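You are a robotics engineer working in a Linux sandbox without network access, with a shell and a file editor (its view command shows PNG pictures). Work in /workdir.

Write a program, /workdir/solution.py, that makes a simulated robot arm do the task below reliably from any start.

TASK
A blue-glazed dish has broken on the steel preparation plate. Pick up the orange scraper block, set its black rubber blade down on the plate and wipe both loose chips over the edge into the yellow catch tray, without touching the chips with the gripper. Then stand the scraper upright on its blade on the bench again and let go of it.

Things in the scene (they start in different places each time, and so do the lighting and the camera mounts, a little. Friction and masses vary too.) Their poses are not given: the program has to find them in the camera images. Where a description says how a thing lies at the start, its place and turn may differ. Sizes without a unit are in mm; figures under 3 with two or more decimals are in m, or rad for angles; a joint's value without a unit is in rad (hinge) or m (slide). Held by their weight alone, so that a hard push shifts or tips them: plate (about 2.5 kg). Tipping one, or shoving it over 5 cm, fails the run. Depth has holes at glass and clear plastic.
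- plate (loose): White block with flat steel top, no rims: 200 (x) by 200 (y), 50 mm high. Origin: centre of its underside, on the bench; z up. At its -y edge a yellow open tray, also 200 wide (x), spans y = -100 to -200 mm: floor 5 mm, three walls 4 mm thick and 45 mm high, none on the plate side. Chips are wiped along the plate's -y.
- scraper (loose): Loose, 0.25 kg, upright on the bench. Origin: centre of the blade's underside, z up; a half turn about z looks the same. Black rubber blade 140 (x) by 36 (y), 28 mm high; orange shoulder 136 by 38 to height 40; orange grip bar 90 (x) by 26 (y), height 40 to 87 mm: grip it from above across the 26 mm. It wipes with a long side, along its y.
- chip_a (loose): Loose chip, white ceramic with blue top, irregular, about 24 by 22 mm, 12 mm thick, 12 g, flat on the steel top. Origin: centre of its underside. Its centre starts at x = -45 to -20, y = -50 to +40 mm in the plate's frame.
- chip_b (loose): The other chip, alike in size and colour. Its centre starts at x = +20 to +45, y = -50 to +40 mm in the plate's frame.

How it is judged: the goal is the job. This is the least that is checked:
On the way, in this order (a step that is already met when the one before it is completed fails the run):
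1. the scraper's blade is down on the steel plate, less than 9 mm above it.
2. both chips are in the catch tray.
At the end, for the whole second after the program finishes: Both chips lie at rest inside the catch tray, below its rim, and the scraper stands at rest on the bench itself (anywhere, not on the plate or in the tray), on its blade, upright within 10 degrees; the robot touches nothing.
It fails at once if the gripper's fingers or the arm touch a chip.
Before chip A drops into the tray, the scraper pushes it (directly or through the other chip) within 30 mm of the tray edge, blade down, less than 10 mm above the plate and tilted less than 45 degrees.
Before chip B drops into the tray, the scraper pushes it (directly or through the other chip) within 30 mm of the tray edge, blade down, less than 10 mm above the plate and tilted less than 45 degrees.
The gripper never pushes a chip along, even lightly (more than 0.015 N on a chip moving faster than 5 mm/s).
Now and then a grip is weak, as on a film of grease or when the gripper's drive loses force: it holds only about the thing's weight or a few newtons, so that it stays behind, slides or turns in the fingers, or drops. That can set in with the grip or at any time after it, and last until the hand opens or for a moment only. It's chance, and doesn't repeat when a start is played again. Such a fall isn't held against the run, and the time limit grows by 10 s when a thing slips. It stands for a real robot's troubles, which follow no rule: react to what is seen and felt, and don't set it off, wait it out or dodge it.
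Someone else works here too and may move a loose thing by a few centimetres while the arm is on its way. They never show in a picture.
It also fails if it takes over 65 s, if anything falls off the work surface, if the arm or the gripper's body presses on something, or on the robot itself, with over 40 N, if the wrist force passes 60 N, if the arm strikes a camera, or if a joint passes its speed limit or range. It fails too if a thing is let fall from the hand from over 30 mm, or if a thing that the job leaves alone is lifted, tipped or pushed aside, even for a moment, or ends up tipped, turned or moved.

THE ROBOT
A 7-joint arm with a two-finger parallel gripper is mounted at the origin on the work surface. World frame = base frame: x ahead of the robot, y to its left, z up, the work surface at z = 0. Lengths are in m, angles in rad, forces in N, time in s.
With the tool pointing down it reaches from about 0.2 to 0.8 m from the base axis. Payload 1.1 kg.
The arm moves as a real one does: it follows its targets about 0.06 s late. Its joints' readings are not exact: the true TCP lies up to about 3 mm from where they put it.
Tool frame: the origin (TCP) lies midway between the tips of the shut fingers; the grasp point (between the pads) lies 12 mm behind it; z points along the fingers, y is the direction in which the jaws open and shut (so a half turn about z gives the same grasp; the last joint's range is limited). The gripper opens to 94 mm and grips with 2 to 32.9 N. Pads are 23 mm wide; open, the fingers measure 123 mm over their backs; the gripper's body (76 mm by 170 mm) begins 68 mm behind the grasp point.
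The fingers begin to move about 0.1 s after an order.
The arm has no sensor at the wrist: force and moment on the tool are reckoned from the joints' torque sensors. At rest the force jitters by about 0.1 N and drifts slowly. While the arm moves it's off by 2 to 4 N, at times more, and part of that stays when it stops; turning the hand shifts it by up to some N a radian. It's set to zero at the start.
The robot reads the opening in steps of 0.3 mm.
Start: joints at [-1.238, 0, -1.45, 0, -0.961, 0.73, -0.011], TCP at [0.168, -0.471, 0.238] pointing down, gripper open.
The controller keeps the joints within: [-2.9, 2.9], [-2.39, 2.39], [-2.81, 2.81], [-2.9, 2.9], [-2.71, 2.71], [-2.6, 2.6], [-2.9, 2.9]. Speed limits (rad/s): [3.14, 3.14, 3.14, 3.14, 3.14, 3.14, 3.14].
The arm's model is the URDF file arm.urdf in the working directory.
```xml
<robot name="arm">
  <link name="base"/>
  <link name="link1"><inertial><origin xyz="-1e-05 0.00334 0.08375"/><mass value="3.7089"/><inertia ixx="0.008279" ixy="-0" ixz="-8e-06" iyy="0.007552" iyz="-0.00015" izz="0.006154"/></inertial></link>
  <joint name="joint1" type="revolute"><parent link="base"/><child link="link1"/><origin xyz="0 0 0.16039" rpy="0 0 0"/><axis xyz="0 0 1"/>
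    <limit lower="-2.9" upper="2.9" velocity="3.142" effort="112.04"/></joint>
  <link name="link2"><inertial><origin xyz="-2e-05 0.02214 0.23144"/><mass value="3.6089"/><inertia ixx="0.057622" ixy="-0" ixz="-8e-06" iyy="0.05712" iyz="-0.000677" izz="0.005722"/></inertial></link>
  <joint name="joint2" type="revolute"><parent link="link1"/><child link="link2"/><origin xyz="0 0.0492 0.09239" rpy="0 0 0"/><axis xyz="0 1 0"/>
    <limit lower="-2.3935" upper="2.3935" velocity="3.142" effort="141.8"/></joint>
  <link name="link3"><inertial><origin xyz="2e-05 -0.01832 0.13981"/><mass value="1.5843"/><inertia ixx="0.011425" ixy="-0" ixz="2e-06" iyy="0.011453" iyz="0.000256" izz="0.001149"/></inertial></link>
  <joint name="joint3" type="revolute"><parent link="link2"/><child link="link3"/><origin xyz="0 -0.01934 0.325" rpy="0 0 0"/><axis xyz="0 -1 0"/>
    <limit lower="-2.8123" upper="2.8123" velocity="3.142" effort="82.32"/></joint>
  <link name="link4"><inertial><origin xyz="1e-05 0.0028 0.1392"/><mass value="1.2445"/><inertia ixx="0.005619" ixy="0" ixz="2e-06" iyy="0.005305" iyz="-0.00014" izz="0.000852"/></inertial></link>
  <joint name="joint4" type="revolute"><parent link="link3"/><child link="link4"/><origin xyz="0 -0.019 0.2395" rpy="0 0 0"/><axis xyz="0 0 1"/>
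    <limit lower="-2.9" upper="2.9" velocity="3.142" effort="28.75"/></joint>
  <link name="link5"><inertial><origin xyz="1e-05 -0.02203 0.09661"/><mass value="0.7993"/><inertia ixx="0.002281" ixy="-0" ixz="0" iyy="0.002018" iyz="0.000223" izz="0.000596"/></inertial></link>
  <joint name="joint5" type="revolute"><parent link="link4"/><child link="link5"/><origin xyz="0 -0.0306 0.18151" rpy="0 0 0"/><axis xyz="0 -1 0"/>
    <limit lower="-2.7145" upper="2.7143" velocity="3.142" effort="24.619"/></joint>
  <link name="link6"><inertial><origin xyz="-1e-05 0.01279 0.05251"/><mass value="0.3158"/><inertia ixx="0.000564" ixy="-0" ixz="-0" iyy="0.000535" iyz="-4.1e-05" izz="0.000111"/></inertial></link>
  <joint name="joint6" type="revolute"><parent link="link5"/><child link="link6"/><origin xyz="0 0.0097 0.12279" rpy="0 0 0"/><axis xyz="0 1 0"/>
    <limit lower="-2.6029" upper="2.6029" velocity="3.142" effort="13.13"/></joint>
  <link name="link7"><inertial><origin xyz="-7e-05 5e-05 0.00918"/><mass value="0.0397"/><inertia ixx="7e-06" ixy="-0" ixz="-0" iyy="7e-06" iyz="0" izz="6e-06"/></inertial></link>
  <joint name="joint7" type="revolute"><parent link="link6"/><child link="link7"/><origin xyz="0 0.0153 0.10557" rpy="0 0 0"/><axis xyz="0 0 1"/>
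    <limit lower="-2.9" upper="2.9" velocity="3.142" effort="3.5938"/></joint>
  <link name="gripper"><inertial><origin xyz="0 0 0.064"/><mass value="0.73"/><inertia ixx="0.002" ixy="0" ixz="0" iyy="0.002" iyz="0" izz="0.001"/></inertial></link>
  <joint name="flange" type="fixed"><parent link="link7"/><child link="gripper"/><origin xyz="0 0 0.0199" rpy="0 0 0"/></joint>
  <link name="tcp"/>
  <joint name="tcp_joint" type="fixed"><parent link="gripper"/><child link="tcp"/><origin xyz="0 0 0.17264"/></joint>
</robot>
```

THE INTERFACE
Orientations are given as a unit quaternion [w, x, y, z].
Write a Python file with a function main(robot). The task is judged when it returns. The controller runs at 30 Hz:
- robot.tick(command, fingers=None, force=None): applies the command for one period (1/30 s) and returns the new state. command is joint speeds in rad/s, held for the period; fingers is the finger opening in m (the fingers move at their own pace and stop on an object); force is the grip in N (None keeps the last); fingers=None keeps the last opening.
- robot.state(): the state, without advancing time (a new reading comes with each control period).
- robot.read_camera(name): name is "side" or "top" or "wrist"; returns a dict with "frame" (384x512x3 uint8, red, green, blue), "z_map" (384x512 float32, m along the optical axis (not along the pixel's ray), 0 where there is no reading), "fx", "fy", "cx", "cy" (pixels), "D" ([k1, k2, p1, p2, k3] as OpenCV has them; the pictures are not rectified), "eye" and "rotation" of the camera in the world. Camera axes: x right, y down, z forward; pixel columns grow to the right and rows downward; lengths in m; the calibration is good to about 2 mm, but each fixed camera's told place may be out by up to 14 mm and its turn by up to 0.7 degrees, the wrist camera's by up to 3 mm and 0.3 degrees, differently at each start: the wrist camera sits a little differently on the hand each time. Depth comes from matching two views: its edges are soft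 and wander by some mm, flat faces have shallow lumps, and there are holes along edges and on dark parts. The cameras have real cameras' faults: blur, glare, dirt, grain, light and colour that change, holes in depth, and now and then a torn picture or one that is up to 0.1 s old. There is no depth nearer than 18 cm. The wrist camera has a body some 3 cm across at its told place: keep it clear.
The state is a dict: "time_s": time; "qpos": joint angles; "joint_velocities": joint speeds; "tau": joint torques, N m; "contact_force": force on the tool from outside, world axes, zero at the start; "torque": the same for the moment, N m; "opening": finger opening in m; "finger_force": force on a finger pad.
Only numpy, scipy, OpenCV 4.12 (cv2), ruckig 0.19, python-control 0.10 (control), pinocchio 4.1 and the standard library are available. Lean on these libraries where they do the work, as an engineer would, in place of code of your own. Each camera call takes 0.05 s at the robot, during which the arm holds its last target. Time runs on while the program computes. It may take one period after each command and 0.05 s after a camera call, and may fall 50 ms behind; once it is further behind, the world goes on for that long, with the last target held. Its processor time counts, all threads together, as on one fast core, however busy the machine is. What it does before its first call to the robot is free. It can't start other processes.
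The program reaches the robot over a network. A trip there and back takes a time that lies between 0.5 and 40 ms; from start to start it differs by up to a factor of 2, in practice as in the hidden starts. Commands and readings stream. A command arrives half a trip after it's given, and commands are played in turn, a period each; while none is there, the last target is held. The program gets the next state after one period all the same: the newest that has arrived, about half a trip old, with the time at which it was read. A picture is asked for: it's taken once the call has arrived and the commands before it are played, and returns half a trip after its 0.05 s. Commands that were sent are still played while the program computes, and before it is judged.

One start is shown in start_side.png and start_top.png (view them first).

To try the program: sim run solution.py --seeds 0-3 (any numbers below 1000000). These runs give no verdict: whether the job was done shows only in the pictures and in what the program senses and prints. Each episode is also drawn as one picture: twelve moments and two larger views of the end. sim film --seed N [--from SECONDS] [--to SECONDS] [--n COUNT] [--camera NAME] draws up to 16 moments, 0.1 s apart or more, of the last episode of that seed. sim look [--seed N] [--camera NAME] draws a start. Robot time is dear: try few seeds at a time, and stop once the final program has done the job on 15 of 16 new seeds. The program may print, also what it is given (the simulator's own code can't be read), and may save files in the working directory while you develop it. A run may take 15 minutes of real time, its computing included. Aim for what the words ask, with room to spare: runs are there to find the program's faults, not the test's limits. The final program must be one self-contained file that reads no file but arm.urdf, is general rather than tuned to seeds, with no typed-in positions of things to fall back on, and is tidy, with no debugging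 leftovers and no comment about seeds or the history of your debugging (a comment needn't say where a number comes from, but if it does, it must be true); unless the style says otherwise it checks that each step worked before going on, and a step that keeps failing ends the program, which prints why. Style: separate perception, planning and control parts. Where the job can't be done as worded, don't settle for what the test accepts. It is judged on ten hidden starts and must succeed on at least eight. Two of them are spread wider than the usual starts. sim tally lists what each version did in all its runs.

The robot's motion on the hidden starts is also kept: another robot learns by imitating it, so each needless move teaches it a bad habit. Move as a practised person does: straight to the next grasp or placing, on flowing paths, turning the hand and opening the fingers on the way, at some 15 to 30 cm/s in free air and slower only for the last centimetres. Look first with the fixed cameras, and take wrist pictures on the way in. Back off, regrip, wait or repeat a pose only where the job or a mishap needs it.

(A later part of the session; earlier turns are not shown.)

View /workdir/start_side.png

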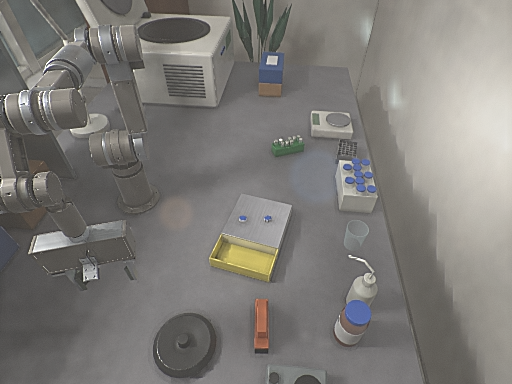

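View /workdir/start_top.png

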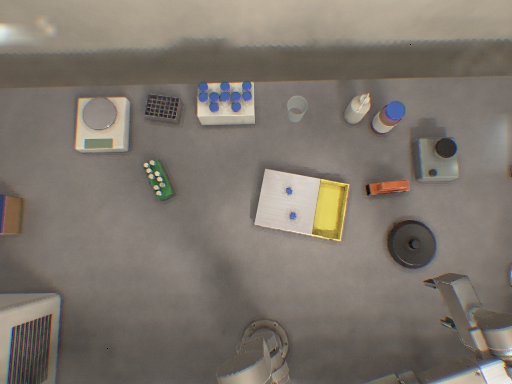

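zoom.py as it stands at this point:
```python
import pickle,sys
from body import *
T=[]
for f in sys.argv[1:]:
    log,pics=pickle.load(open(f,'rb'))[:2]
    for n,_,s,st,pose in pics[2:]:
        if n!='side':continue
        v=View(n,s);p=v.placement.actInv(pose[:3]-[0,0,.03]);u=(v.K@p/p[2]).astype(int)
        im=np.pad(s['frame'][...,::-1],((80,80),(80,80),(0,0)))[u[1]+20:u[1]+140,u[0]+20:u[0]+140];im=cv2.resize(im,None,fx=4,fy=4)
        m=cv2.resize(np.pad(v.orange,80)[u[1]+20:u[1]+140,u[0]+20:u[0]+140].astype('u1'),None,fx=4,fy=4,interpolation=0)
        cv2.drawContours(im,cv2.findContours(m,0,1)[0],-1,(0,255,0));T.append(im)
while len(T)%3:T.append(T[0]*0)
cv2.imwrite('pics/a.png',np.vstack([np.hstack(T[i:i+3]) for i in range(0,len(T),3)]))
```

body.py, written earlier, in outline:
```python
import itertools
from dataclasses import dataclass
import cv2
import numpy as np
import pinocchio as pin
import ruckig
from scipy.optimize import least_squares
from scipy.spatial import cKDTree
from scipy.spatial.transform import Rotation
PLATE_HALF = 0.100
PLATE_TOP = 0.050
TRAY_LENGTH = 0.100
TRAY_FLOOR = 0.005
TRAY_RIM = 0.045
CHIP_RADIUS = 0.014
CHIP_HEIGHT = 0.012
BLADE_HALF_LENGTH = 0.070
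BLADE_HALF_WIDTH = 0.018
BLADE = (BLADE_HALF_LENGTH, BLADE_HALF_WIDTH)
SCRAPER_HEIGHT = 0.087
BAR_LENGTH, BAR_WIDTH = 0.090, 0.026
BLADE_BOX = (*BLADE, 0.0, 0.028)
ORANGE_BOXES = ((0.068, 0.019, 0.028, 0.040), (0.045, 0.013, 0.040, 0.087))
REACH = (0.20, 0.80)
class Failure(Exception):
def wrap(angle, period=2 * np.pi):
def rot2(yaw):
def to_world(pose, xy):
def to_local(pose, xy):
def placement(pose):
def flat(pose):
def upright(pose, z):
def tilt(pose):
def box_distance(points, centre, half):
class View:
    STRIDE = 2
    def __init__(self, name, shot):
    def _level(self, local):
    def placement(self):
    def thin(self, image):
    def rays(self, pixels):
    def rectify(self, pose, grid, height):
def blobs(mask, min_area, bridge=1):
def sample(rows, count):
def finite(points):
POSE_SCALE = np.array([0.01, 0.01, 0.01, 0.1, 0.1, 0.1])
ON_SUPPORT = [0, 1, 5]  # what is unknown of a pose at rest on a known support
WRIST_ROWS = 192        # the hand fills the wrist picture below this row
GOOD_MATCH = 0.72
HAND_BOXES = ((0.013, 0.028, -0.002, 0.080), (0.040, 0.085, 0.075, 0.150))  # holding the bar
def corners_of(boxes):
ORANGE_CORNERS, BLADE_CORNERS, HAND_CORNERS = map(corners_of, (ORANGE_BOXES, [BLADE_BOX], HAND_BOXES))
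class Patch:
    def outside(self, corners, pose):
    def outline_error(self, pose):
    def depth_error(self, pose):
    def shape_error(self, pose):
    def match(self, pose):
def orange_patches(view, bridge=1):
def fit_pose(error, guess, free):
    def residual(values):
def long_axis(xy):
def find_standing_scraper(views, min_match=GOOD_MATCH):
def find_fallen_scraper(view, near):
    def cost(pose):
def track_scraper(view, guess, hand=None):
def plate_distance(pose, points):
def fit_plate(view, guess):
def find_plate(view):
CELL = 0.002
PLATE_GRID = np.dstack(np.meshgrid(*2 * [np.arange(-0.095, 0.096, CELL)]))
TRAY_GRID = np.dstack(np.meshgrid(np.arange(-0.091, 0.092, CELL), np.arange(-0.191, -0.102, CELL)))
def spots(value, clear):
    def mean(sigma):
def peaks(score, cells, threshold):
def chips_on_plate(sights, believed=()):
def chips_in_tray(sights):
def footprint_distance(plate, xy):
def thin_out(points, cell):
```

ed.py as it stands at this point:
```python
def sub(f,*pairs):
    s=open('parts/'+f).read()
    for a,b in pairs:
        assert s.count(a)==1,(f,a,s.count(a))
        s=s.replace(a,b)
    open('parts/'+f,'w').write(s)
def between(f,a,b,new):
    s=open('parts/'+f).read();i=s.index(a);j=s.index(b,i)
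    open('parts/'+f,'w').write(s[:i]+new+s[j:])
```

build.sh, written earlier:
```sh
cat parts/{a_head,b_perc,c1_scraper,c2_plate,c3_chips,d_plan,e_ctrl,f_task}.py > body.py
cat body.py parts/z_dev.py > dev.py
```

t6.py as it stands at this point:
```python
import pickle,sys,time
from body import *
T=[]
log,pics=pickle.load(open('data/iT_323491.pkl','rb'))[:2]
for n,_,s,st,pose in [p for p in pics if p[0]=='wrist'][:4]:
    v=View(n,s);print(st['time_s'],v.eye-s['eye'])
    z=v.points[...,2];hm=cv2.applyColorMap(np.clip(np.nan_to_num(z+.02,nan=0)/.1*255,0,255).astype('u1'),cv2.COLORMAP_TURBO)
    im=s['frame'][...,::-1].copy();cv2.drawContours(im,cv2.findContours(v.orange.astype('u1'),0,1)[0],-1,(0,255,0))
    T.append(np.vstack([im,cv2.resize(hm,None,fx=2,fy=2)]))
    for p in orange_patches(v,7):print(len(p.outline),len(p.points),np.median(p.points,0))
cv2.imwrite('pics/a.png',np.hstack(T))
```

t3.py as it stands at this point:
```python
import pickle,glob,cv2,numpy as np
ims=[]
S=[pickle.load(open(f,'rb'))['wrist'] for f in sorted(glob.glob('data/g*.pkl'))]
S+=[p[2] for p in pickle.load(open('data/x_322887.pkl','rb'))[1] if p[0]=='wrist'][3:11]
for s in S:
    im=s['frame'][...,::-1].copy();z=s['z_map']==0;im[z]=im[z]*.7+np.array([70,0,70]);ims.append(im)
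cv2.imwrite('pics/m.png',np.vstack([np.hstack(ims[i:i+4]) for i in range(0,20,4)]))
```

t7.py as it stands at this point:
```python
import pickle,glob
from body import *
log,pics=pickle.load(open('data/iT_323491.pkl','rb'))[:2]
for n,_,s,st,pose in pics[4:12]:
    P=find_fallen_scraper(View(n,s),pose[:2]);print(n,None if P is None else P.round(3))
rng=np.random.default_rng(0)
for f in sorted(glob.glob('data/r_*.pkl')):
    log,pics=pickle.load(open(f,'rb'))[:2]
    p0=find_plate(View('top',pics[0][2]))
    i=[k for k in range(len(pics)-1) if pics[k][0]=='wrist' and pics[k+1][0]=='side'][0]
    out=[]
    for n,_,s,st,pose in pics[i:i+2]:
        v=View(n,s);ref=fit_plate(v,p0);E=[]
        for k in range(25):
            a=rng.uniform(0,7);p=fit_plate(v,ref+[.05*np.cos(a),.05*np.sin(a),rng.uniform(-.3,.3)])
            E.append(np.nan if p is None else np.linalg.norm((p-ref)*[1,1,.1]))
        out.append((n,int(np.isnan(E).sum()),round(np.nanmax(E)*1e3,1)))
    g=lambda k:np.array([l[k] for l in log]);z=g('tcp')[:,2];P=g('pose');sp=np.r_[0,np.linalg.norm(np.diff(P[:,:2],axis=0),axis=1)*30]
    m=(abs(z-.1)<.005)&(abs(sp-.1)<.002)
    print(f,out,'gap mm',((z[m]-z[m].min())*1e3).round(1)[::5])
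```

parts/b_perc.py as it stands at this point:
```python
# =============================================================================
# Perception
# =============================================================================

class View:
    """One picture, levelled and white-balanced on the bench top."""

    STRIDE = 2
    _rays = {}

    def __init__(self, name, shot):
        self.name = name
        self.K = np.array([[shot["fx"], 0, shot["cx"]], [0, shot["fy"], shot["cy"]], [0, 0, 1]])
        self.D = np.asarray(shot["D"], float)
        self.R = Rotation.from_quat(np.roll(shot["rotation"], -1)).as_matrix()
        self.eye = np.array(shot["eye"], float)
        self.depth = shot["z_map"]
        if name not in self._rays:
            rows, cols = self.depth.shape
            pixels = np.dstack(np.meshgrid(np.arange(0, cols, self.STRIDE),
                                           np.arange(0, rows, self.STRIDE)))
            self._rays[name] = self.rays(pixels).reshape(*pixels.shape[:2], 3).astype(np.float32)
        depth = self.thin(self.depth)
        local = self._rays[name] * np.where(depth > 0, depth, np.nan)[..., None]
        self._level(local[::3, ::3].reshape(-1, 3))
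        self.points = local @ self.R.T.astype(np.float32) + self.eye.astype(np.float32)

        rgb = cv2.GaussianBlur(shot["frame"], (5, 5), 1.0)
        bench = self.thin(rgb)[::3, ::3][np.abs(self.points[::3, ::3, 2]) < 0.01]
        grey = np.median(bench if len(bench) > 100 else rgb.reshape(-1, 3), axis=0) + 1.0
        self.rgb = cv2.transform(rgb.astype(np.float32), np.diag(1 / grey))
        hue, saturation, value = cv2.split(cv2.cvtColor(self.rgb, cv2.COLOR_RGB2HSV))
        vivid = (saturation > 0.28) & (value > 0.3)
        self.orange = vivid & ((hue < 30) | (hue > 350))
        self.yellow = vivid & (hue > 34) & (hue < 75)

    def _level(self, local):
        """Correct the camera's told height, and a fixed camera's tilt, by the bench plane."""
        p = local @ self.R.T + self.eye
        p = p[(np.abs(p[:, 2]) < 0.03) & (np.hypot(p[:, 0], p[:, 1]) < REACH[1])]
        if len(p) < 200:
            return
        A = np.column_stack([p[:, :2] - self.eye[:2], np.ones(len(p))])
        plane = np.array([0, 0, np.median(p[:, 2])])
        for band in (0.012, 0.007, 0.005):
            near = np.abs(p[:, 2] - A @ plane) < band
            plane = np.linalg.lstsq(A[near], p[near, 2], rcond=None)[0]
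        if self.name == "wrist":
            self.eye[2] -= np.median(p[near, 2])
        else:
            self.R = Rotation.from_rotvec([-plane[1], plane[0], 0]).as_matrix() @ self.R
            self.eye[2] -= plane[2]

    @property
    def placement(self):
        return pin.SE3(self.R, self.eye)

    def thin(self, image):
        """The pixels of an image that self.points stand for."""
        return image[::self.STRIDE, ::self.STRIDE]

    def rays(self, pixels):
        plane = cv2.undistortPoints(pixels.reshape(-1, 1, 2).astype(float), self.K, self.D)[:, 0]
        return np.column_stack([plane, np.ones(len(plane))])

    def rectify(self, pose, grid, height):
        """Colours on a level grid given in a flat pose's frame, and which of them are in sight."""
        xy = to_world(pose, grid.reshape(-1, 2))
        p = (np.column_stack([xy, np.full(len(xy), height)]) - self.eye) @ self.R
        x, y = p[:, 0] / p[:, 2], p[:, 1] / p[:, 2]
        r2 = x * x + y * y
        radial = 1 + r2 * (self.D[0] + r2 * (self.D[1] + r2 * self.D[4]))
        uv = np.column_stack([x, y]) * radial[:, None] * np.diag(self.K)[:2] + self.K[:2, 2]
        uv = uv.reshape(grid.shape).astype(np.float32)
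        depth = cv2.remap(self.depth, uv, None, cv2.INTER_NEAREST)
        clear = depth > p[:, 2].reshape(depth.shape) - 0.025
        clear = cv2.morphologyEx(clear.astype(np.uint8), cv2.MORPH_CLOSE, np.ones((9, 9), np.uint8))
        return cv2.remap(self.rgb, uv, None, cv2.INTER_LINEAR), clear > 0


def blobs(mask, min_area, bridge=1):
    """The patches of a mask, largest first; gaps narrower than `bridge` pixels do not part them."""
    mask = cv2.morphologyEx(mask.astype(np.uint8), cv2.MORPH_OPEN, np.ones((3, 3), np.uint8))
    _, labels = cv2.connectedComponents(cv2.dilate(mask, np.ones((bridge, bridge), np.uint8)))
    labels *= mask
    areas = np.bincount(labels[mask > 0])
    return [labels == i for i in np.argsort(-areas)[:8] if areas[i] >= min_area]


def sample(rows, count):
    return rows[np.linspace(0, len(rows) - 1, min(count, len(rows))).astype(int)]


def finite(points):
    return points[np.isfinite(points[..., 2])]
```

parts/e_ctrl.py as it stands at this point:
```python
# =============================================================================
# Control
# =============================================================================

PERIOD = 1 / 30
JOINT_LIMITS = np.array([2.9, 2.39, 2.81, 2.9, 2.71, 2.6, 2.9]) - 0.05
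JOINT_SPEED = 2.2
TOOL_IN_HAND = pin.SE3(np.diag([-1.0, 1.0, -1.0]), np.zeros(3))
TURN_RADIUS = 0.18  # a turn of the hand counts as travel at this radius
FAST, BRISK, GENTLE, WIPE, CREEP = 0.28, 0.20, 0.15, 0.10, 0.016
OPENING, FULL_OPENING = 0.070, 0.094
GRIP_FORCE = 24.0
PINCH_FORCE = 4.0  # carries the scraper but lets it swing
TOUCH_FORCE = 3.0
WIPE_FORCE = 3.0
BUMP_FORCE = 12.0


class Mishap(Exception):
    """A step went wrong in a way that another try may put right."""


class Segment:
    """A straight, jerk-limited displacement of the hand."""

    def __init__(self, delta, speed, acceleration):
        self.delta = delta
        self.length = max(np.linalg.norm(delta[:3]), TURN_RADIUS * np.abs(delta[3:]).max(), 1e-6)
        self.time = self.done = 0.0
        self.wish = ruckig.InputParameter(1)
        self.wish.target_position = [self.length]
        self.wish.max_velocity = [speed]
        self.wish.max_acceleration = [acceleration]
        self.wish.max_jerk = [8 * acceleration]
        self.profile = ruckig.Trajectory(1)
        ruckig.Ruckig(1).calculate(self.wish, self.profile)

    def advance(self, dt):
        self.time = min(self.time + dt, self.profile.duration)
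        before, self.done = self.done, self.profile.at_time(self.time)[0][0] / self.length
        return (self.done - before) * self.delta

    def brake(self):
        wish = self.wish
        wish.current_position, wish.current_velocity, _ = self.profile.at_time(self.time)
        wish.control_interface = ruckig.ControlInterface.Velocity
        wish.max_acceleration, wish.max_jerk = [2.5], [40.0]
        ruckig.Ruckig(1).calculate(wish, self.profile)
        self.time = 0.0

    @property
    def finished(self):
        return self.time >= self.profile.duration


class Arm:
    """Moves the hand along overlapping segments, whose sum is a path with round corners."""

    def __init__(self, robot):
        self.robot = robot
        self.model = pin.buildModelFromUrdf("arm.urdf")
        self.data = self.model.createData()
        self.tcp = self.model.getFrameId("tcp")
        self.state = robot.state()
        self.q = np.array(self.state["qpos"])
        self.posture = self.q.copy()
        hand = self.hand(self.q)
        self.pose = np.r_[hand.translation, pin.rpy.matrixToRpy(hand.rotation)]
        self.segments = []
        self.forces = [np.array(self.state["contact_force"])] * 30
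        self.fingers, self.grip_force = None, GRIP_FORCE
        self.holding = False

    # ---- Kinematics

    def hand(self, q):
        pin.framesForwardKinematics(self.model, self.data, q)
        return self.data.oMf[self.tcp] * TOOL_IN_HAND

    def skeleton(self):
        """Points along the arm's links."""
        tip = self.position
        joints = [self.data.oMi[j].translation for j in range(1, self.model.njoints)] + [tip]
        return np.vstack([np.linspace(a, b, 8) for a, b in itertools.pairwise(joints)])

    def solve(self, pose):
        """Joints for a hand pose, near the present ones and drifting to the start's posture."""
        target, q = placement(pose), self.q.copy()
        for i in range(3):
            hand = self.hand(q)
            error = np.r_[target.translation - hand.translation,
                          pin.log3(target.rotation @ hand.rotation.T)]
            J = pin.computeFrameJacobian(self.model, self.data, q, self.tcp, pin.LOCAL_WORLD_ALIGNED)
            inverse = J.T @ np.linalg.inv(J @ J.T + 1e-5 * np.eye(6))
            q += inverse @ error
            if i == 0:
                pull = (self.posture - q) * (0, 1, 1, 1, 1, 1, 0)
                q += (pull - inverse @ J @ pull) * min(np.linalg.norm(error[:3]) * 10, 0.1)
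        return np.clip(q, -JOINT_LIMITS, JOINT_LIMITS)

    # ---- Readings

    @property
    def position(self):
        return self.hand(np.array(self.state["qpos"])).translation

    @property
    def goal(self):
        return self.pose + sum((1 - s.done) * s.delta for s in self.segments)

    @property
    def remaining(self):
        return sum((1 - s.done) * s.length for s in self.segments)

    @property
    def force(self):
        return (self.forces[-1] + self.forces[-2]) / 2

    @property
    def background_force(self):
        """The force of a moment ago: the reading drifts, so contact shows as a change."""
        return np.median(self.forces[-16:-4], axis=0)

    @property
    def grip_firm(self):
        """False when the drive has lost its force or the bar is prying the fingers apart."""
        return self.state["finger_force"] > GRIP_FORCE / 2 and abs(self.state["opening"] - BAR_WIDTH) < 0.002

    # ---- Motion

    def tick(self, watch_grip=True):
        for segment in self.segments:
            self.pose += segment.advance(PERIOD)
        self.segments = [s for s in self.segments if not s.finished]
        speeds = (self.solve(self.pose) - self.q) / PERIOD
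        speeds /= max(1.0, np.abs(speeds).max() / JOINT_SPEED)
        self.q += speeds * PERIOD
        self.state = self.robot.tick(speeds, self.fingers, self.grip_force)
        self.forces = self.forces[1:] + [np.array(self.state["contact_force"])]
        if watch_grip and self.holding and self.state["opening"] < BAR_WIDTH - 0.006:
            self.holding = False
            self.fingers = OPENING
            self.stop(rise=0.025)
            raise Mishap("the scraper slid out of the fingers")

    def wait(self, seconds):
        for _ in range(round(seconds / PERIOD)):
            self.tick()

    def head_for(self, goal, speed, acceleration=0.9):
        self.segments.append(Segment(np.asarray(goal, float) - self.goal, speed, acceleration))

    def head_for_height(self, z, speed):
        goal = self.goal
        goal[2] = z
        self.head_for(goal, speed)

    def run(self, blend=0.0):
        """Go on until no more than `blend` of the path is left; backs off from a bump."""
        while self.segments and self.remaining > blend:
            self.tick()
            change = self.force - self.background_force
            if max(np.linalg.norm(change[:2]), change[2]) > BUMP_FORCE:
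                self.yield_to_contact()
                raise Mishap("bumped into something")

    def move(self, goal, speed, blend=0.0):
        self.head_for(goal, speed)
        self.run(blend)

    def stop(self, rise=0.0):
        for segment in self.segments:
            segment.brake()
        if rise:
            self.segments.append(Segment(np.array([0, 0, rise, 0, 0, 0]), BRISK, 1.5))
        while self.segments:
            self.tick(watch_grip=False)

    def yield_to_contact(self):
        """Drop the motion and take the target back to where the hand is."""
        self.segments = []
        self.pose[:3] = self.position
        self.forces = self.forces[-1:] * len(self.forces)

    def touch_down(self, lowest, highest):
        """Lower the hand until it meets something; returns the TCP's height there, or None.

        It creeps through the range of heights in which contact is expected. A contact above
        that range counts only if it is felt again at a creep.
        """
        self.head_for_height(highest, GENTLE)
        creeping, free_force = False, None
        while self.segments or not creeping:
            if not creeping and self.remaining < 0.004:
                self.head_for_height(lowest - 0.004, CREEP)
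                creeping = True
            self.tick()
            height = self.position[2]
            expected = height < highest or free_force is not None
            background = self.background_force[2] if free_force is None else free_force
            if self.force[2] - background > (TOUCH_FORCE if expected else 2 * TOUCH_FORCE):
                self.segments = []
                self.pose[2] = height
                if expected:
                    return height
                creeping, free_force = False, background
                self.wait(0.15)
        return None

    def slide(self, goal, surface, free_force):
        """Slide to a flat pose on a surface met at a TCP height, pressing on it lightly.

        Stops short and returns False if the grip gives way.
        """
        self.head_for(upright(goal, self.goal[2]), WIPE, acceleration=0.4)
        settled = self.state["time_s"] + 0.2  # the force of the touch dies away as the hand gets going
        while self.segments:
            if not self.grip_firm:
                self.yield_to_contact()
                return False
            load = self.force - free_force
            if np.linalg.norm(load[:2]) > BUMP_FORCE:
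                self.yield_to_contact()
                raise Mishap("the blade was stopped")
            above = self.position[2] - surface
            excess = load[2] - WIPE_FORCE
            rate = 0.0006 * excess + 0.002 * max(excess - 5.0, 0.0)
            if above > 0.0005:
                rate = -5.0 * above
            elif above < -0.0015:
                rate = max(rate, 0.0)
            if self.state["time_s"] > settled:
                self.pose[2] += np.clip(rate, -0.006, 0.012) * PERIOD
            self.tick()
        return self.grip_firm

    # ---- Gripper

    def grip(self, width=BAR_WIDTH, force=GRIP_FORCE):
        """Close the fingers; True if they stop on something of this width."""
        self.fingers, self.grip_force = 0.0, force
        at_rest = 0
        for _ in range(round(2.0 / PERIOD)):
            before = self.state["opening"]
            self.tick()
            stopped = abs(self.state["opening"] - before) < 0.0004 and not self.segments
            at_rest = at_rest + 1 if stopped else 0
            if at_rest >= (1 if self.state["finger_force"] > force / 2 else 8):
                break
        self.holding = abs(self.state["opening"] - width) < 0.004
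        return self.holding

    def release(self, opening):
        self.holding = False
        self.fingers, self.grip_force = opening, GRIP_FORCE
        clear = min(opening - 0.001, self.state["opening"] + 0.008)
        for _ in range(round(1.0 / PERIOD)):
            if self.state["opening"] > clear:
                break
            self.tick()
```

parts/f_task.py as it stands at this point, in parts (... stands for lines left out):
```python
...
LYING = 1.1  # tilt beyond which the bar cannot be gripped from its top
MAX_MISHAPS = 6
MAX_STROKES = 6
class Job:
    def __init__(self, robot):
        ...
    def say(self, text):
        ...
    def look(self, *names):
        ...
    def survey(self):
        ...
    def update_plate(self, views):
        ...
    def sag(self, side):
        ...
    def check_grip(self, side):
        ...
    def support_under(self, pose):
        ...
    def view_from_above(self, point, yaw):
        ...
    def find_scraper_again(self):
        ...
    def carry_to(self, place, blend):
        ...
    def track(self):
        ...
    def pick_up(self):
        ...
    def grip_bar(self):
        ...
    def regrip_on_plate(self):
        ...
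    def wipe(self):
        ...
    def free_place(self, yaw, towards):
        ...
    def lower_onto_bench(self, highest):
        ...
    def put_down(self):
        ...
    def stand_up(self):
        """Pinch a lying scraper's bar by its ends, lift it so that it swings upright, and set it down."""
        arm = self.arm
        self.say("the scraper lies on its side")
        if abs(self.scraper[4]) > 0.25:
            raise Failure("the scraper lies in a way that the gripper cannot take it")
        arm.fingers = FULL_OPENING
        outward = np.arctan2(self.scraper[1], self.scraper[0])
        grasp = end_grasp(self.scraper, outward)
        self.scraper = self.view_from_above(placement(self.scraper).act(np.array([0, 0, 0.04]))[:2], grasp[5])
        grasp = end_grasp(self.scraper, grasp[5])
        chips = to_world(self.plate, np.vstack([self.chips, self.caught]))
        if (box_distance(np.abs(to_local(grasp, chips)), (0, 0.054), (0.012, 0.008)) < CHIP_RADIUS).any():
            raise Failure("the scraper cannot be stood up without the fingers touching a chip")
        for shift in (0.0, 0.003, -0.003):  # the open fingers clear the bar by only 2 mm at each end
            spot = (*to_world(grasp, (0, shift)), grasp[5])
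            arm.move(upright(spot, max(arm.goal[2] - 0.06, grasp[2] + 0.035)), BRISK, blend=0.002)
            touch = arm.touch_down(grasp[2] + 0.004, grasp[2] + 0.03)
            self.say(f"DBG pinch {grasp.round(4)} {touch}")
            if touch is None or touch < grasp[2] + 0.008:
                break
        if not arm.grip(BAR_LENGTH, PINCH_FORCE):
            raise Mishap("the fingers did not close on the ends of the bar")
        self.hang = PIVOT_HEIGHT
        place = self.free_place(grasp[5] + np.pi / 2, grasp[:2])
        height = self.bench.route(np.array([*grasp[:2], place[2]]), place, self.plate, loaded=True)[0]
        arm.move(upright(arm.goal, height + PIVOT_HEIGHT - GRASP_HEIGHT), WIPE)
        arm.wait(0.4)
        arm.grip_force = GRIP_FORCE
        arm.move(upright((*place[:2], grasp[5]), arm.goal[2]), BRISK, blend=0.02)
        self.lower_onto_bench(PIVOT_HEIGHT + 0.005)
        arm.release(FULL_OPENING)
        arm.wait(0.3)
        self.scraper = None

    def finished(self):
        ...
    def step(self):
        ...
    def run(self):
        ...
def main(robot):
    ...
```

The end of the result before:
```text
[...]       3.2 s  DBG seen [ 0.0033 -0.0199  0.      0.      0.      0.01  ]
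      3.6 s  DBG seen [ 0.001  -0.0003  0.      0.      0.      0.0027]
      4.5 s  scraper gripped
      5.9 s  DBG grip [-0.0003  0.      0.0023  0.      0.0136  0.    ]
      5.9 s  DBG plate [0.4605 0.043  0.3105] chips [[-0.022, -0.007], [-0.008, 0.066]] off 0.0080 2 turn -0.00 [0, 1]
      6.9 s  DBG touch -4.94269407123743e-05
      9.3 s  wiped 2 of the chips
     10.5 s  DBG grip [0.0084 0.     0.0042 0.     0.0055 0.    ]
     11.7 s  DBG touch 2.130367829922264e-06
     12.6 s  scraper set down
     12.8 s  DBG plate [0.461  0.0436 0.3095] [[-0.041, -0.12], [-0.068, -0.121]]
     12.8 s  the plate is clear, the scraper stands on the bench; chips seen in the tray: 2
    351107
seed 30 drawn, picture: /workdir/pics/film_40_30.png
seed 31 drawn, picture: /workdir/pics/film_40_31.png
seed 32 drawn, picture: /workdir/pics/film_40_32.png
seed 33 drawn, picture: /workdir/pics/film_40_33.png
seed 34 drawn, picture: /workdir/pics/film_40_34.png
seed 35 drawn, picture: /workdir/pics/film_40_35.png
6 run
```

```bash
cd /workdir; sim film --seed 22 --from 13.4 --to 19 --n 12; python3 zoom.py data/r_355087.pkl data/r_355940.pkl; cp pics/a.png pics/b.png; sed -i "s/if p\[0\]=='wrist'\]\[:4\]/if p[0]=='wrist'][3:7]/" t6.py; python3 t6.py; python3 - <<'E'
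import pickle,numpy as np
log,pics=pickle.load(open('data/iT_323491.pkl','rb'))
for l in log[::4]:
    if 13.3<l['time_s']<18.4:print(round(l['time_s'],2),l['tcp'].round(3),l['contact_force'].round(1),l['opening'],round(l['finger_force'],1))
E
```

View /workdir/pics/a.png

View /workdir/pics/b.png

```text
picture: /workdir/pics/part_1_22.png
20.7083 [0.         0.         0.00276332]
160 120 [0.60929322 0.32496594 0.03190303]
31.875 [0.         0.         0.00277154]
160 120 [0.62145013 0.30503286 0.03201619]
32.8667 [0.         0.         0.00278275]
160 120 [0.62096354 0.30382344 0.03186262]
33.9333 [0.         0.         0.00269625]
160 120 [0.62187377 0.30757806 0.03177954]
13.37 [0.617 0.341 0.011] [1.5 0.2 0.6] 0.09405 0.0
13.5 [0.616 0.341 0.011] [ 1.6 -0.2 -0.2] 0.09405 0.0
13.63 [0.617 0.341 0.011] [ 0.7 -0.4  0.4] 0.09006 4.0
13.77 [0.617 0.341 0.011] [ 0.9 -0.7  0.4] 0.09006 4.0
13.9 [0.613 0.339 0.015] [ 0.9 -0.3 -1.2] 0.09006 4.0
14.03 [0.614 0.34  0.031] [ 0.4 -0.9 -2.1] 0.09006 4.0
14.17 [0.616 0.341 0.05 ] [ 0.4 -1.1 -2.4] 0.09006 4.0
14.3 [0.616 0.341 0.064] [ 1.1 -1.9 -2.1] 0.09006 4.0
14.43 [0.616 0.341 0.078] [ 1.7 -1.1 -3. ] 0.09006 4.0
14.57 [0.616 0.341 0.092] [ 2.3 -1.  -2.2] 0.09006 4.0
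14.7 [0.617 0.341 0.102] [ 0.7 -1.6 -0.8] 0.09006 4.0
14.83 [0.617 0.341 0.103] [ 0.2 -2.5 -1.6] 0.09006 4.0
14.97 [0.617 0.341 0.103] [ 0.2 -2.7 -1.7] 0.09006 4.0
15.1 [0.617 0.341 0.103] [ 0.2 -2.1 -1.8] 0.09006 4.0
15.23 [0.617 0.341 0.103] [ 0.5 -2.4 -1.8] 0.089775 24.0
15.37 [0.615 0.34  0.103] [ 1.4  0.2 -1.2] 0.089775 24.0
15.5 [0.603 0.331 0.103] [ 1.3 -0.4 -1.9] 0.089775 24.0
15.63 [0.595 0.325 0.099] [ 0.7 -1.3 -0.9] 0.089775 24.0
15.77 [0.593 0.323 0.088] [ 2.7 -2.1 -1.4] 0.089775 24.0
15.9 [0.593 0.324 0.081] [ 0.9 -1.3 -2. ] 0.089775 24.0
16.03 [0.593 0.324 0.078] [ 2.1 -0.6 -2. ] 0.089775 24.0
16.17 [0.593 0.324 0.074] [ 1.5 -1.  -2.2] 0.089775 24.0
16.3 [0.593 0.324 0.072] [ 1.7 -0.9 -1.8] 0.089775 24.0
16.43 [0.593 0.324 0.069] [ 1.1 -0.2 -2.2] 0.089775 24.0
16.57 [0.593 0.324 0.067] [ 0.8 -0.1 -1.6] 0.089775 24.0
16.7 [0.593 0.324 0.065] [ 1.1 -1.6 -0.8] 0.089775 24.0
16.83 [0.593 0.324 0.063] [ 0.2  0.1 -0.9] 0.089775 24.0
16.97 [0.593 0.324 0.061] [ 0.1 -0.8 -1.2] 0.089775 24.0
17.1 [0.593 0.324 0.059] [ 0.7 -1.  -1.6] 0.089775 24.0
17.23 [0.593 0.324 0.056] [ 0.2 -1.3 -1. ] 0.089775 24.0
17.37 [0.593 0.324 0.054] [ 0.7 -1.2 -0.7] 0.089775 24.0
17.5 [0.593 0.324 0.052] [ 1.4 -0.7 -2.1] 0.089775 24.0
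17.63 [0.593 0.324 0.05 ] [ 1.2 -1.2 -1.5] 0.089775 24.0
17.77 [0.593 0.324 0.048] [ 1.5 -1.  -1.1] 0.089775 24.0
17.9 [0.593 0.324 0.046] [ 0.8  0.3 -1.5] 0.089775 24.0
18.03 [0.593 0.324 0.045] [ 1.3 -1.   3.8] 0.089775 24.0
18.17 [0.593 0.324 0.045] [ 1.5 -0.1  0.5] 0.09290999999999999 0.0
18.3 [0.593 0.324 0.045] [2.  0.2 0.9] 0.09405 0.0
```

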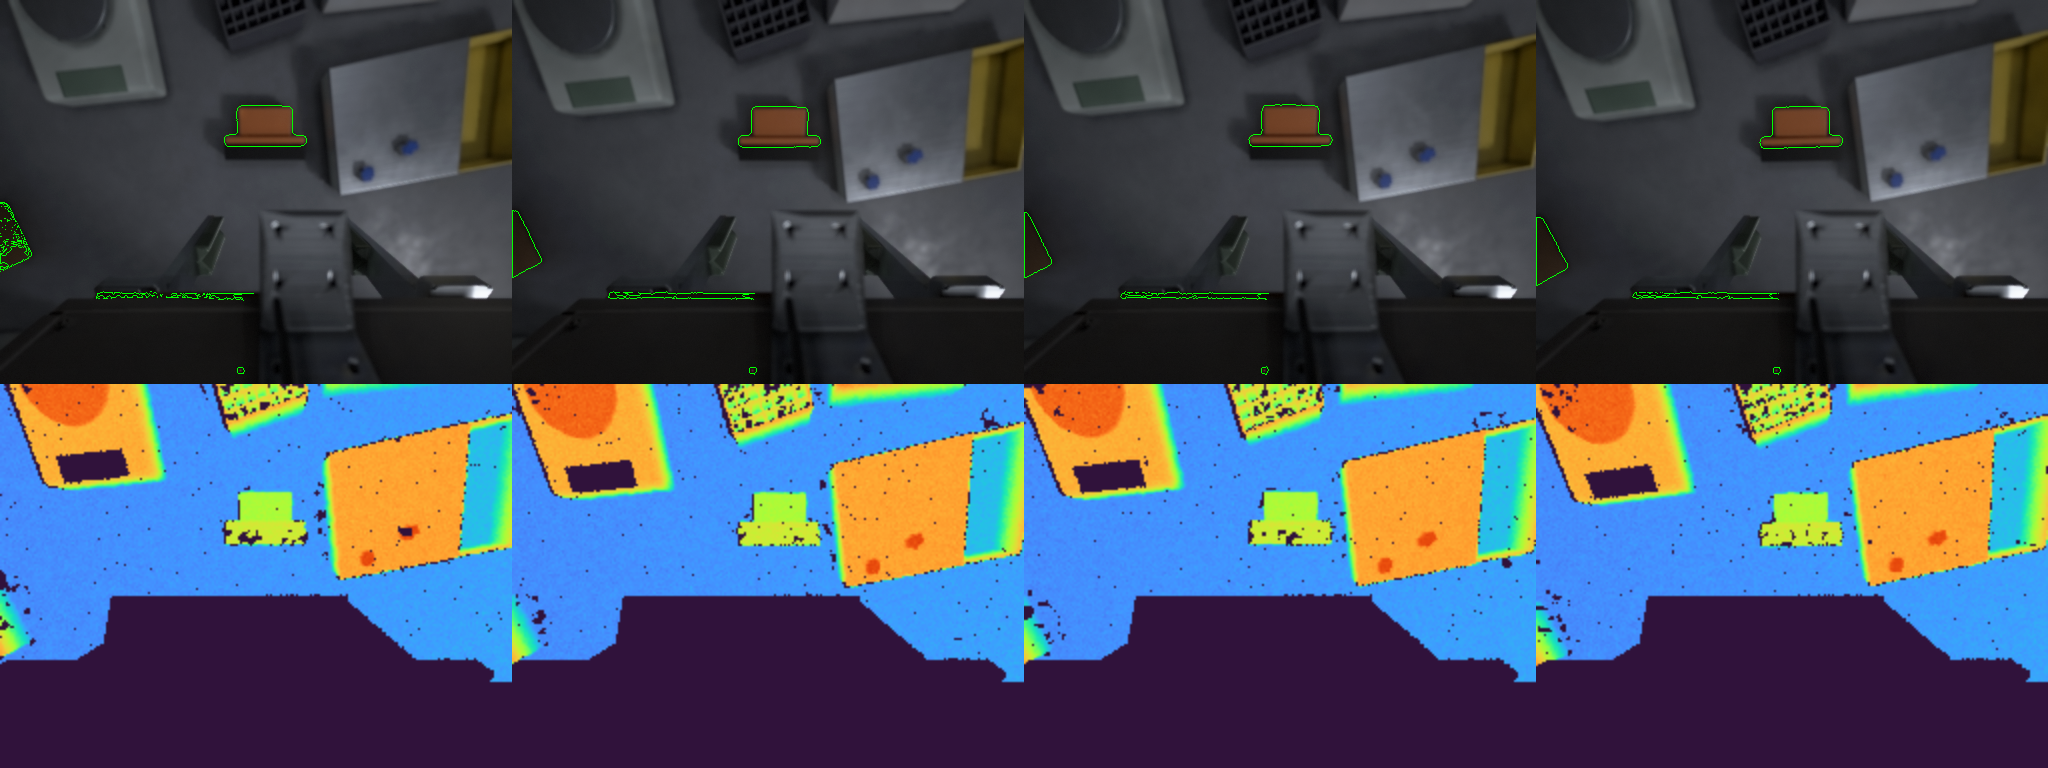

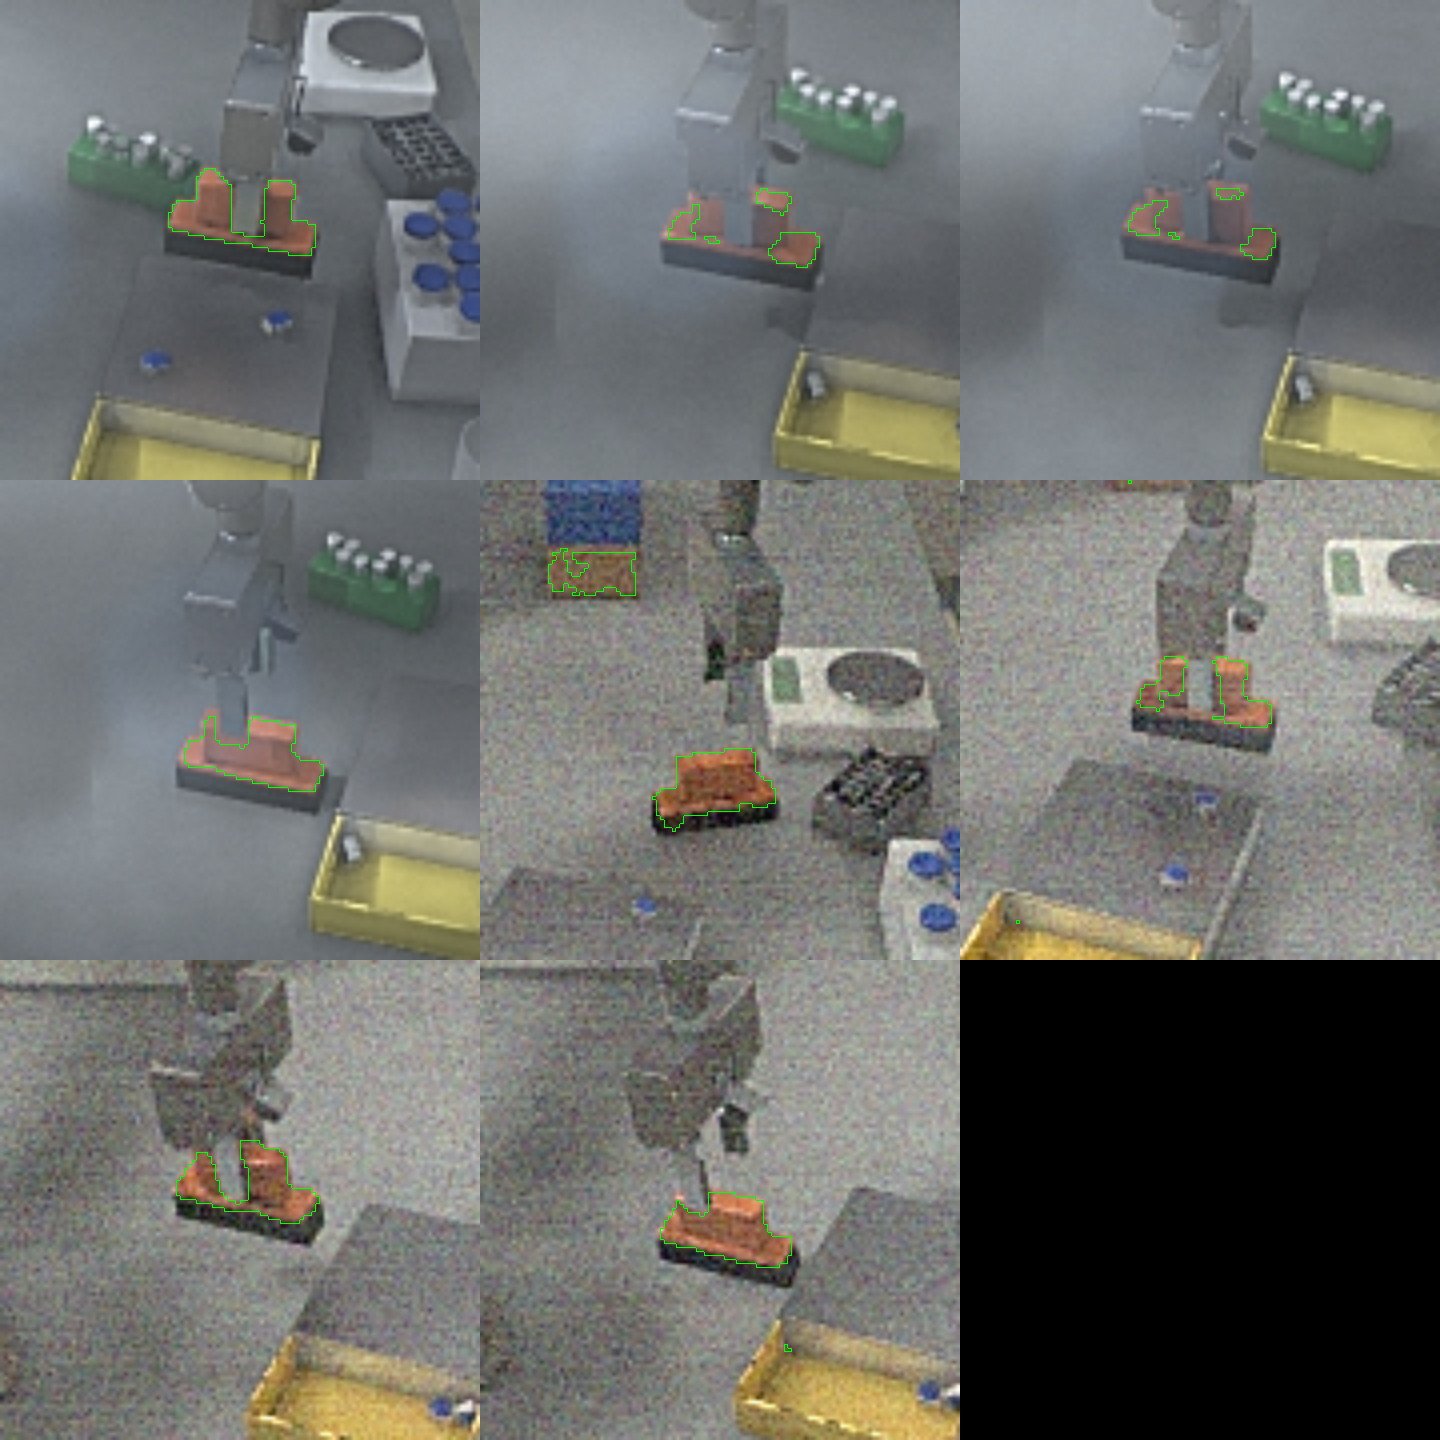

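```bash
cd /workdir; cat > t9.py <<'E'
import pickle,glob,time
from body import *
import body
R={'top':[],'side':[],'wrist':[],'grip':[]};miss=[]
for f in sorted(glob.glob('data/g*.pkl'))+sorted(glob.glob('data/r_*.pkl')):
    d=pickle.load(open(f,'rb'))
    shots=[(n,d[n]) for n in('top','side')] if isinstance(d,dict) else [(p[0],p[2]) for p in d[1][:4]]
    V=[View(n,s) for n,s in shots];ref=find_standing_scraper(V[:2])
    for v in V:
        P=track_scraper(v,ref) if v.name=='wrist' else find_standing_scraper([v])
        if P is None:miss.append((f,v.name));continue
        if np.linalg.norm((P-ref)[:2])>.05:print('far',f,v.name)
        pt=min(orange_patches(v),key=lambda p:np.median(abs(p.outline_error(P))));e=pt.outline_error(P);R[v.name].append((pt.match(P),np.median(e)))
for k,r in R.items():
    if r:r=np.array(r);print(k,len(r),'match',np.percentile(r[:,0],[0,10,50]).round(2),'bias',np.percentile(r[:,1],[0,50,100]).round(2))
print(miss)
log,pics=pickle.load(open('data/iT_323491.pkl','rb'))[:2]
for n,_,s,st,pose in [p for p in pics if p[0]=='wrist'][3:7]:
    t=time.time();v=View(n,s);t=time.time()-t;P=find_fallen_scraper(v,pose[:2]);print(t,None if P is None else (P.round(3),orange_patches(v)[0].match(P)))
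E
OMP_NUM_THREADS=1 python3 t9.py
python3 - <<'E'
from ed import *
between('b_perc.py','        vivid = ','    def _level','''        self.yellow = (saturation > 0.25) & (value > 0.3) & (hue > 34) & (hue < 75)

        # Glare pales the orange and blur spreads it, so it is cut off relative to its local peak.
        saturation *= (value > 0.3) & ((hue < 30) | (hue > 350))
        peak = cv2.dilate(cv2.blur(saturation, (3, 3)), np.ones((25, 25), np.uint8))
        redness = self.rgb[..., 0] - self.rgb[..., 2]
        self.orange = ((peak > 0.26) & (saturation > 0.5 * peak)
                       & (redness > 0.3 * cv2.dilate(redness, np.ones((7, 7), np.uint8))))

''')
sub('e_ctrl.py',("PINCH_FORCE = 4.0","PINCH_FORCE = 2.5"))
sub('f_task.py',('''        arm.move(upright(arm.goal, height + PIVOT_HEIGHT - GRASP_HEIGHT), WIPE)
        arm.wait(0.4)
        arm.grip_force = GRIP_FORCE
        arm.move(upright((*place[:2], grasp[5]), arm.goal[2]), BRISK, blend=0.02)
''','''        lifted = upright(arm.goal, height + PIVOT_HEIGHT - GRASP_HEIGHT)
        lean = (placement(grasp).rotation.T @ placement(self.scraper).rotation)[0, 2]
        lifted[4] = -0.5 * np.sign(lean)  # friction at the pads stops the swing short: help it on
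        arm.move(lifted, WIPE)
        arm.wait(0.3)
        arm.grip_force = GRIP_FORCE
        arm.move(np.r_[place[:2], lifted[2:]], BRISK, blend=0.02)
'''))
E
bash build.sh; OMP_NUM_THREADS=1 python3 t9.py; python3 zoom.py data/r_355087.pkl data/r_355940.pkl data/r_322887.pkl
```

View /workdir/pics/a.png

```text
top 26 match [0.96 0.99 1.  ] bias [-0.45 -0.06  0.75]
side 27 match [0.85 1.   1.  ] bias [-0.7  -0.32 -0.02]
wrist 27 match [0.98 0.99 1.  ] bias [-0.28  0.4   0.77]
[('data/g_326943.pkl', 'top'), ('data/r_323491.pkl', 'wrist'), ('data/r_342594.pkl', 'wrist'), ('data/r_345931.pkl', 'wrist')]
0.004692554473876953 (array([0.556, 0.327, 0.017, 1.547, 0.004, 1.476]), np.float64(0.61875))
0.0036356449127197266 None
0.002652883529663086 None
0.003803253173828125 (array([0.568, 0.313, 0.016, 1.53 , 0.004, 1.493]), np.float64(0.66875))
top 27 match [0.93 0.97 1.  ] bias [-0.83 -0.32  0.  ]
side 27 match [0.84 1.   1.  ] bias [-0.95 -0.5  -0.28]
wrist 28 match [0.9  0.99 1.  ] bias [-0.59 -0.1   0.53]
[('data/r_323491.pkl', 'wrist'), ('data/r_342594.pkl', 'wrist')]
0.005127429962158203 (array([0.556, 0.327, 0.018, 1.566, 0.002, 1.483]), np.float64(0.99375))
0.0044558048248291016 (array([ 0.568,  0.313,  0.018,  1.563, -0.002,  1.477]), np.float64(0.9875))
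0.004175901412963867 (array([0.569, 0.313, 0.016, 1.528, 0.006, 1.47 ]), np.float64(1.0))
0.004151582717895508 (array([0.568, 0.313, 0.017, 1.541, 0.004, 1.48 ]), np.float64(1.0))
```

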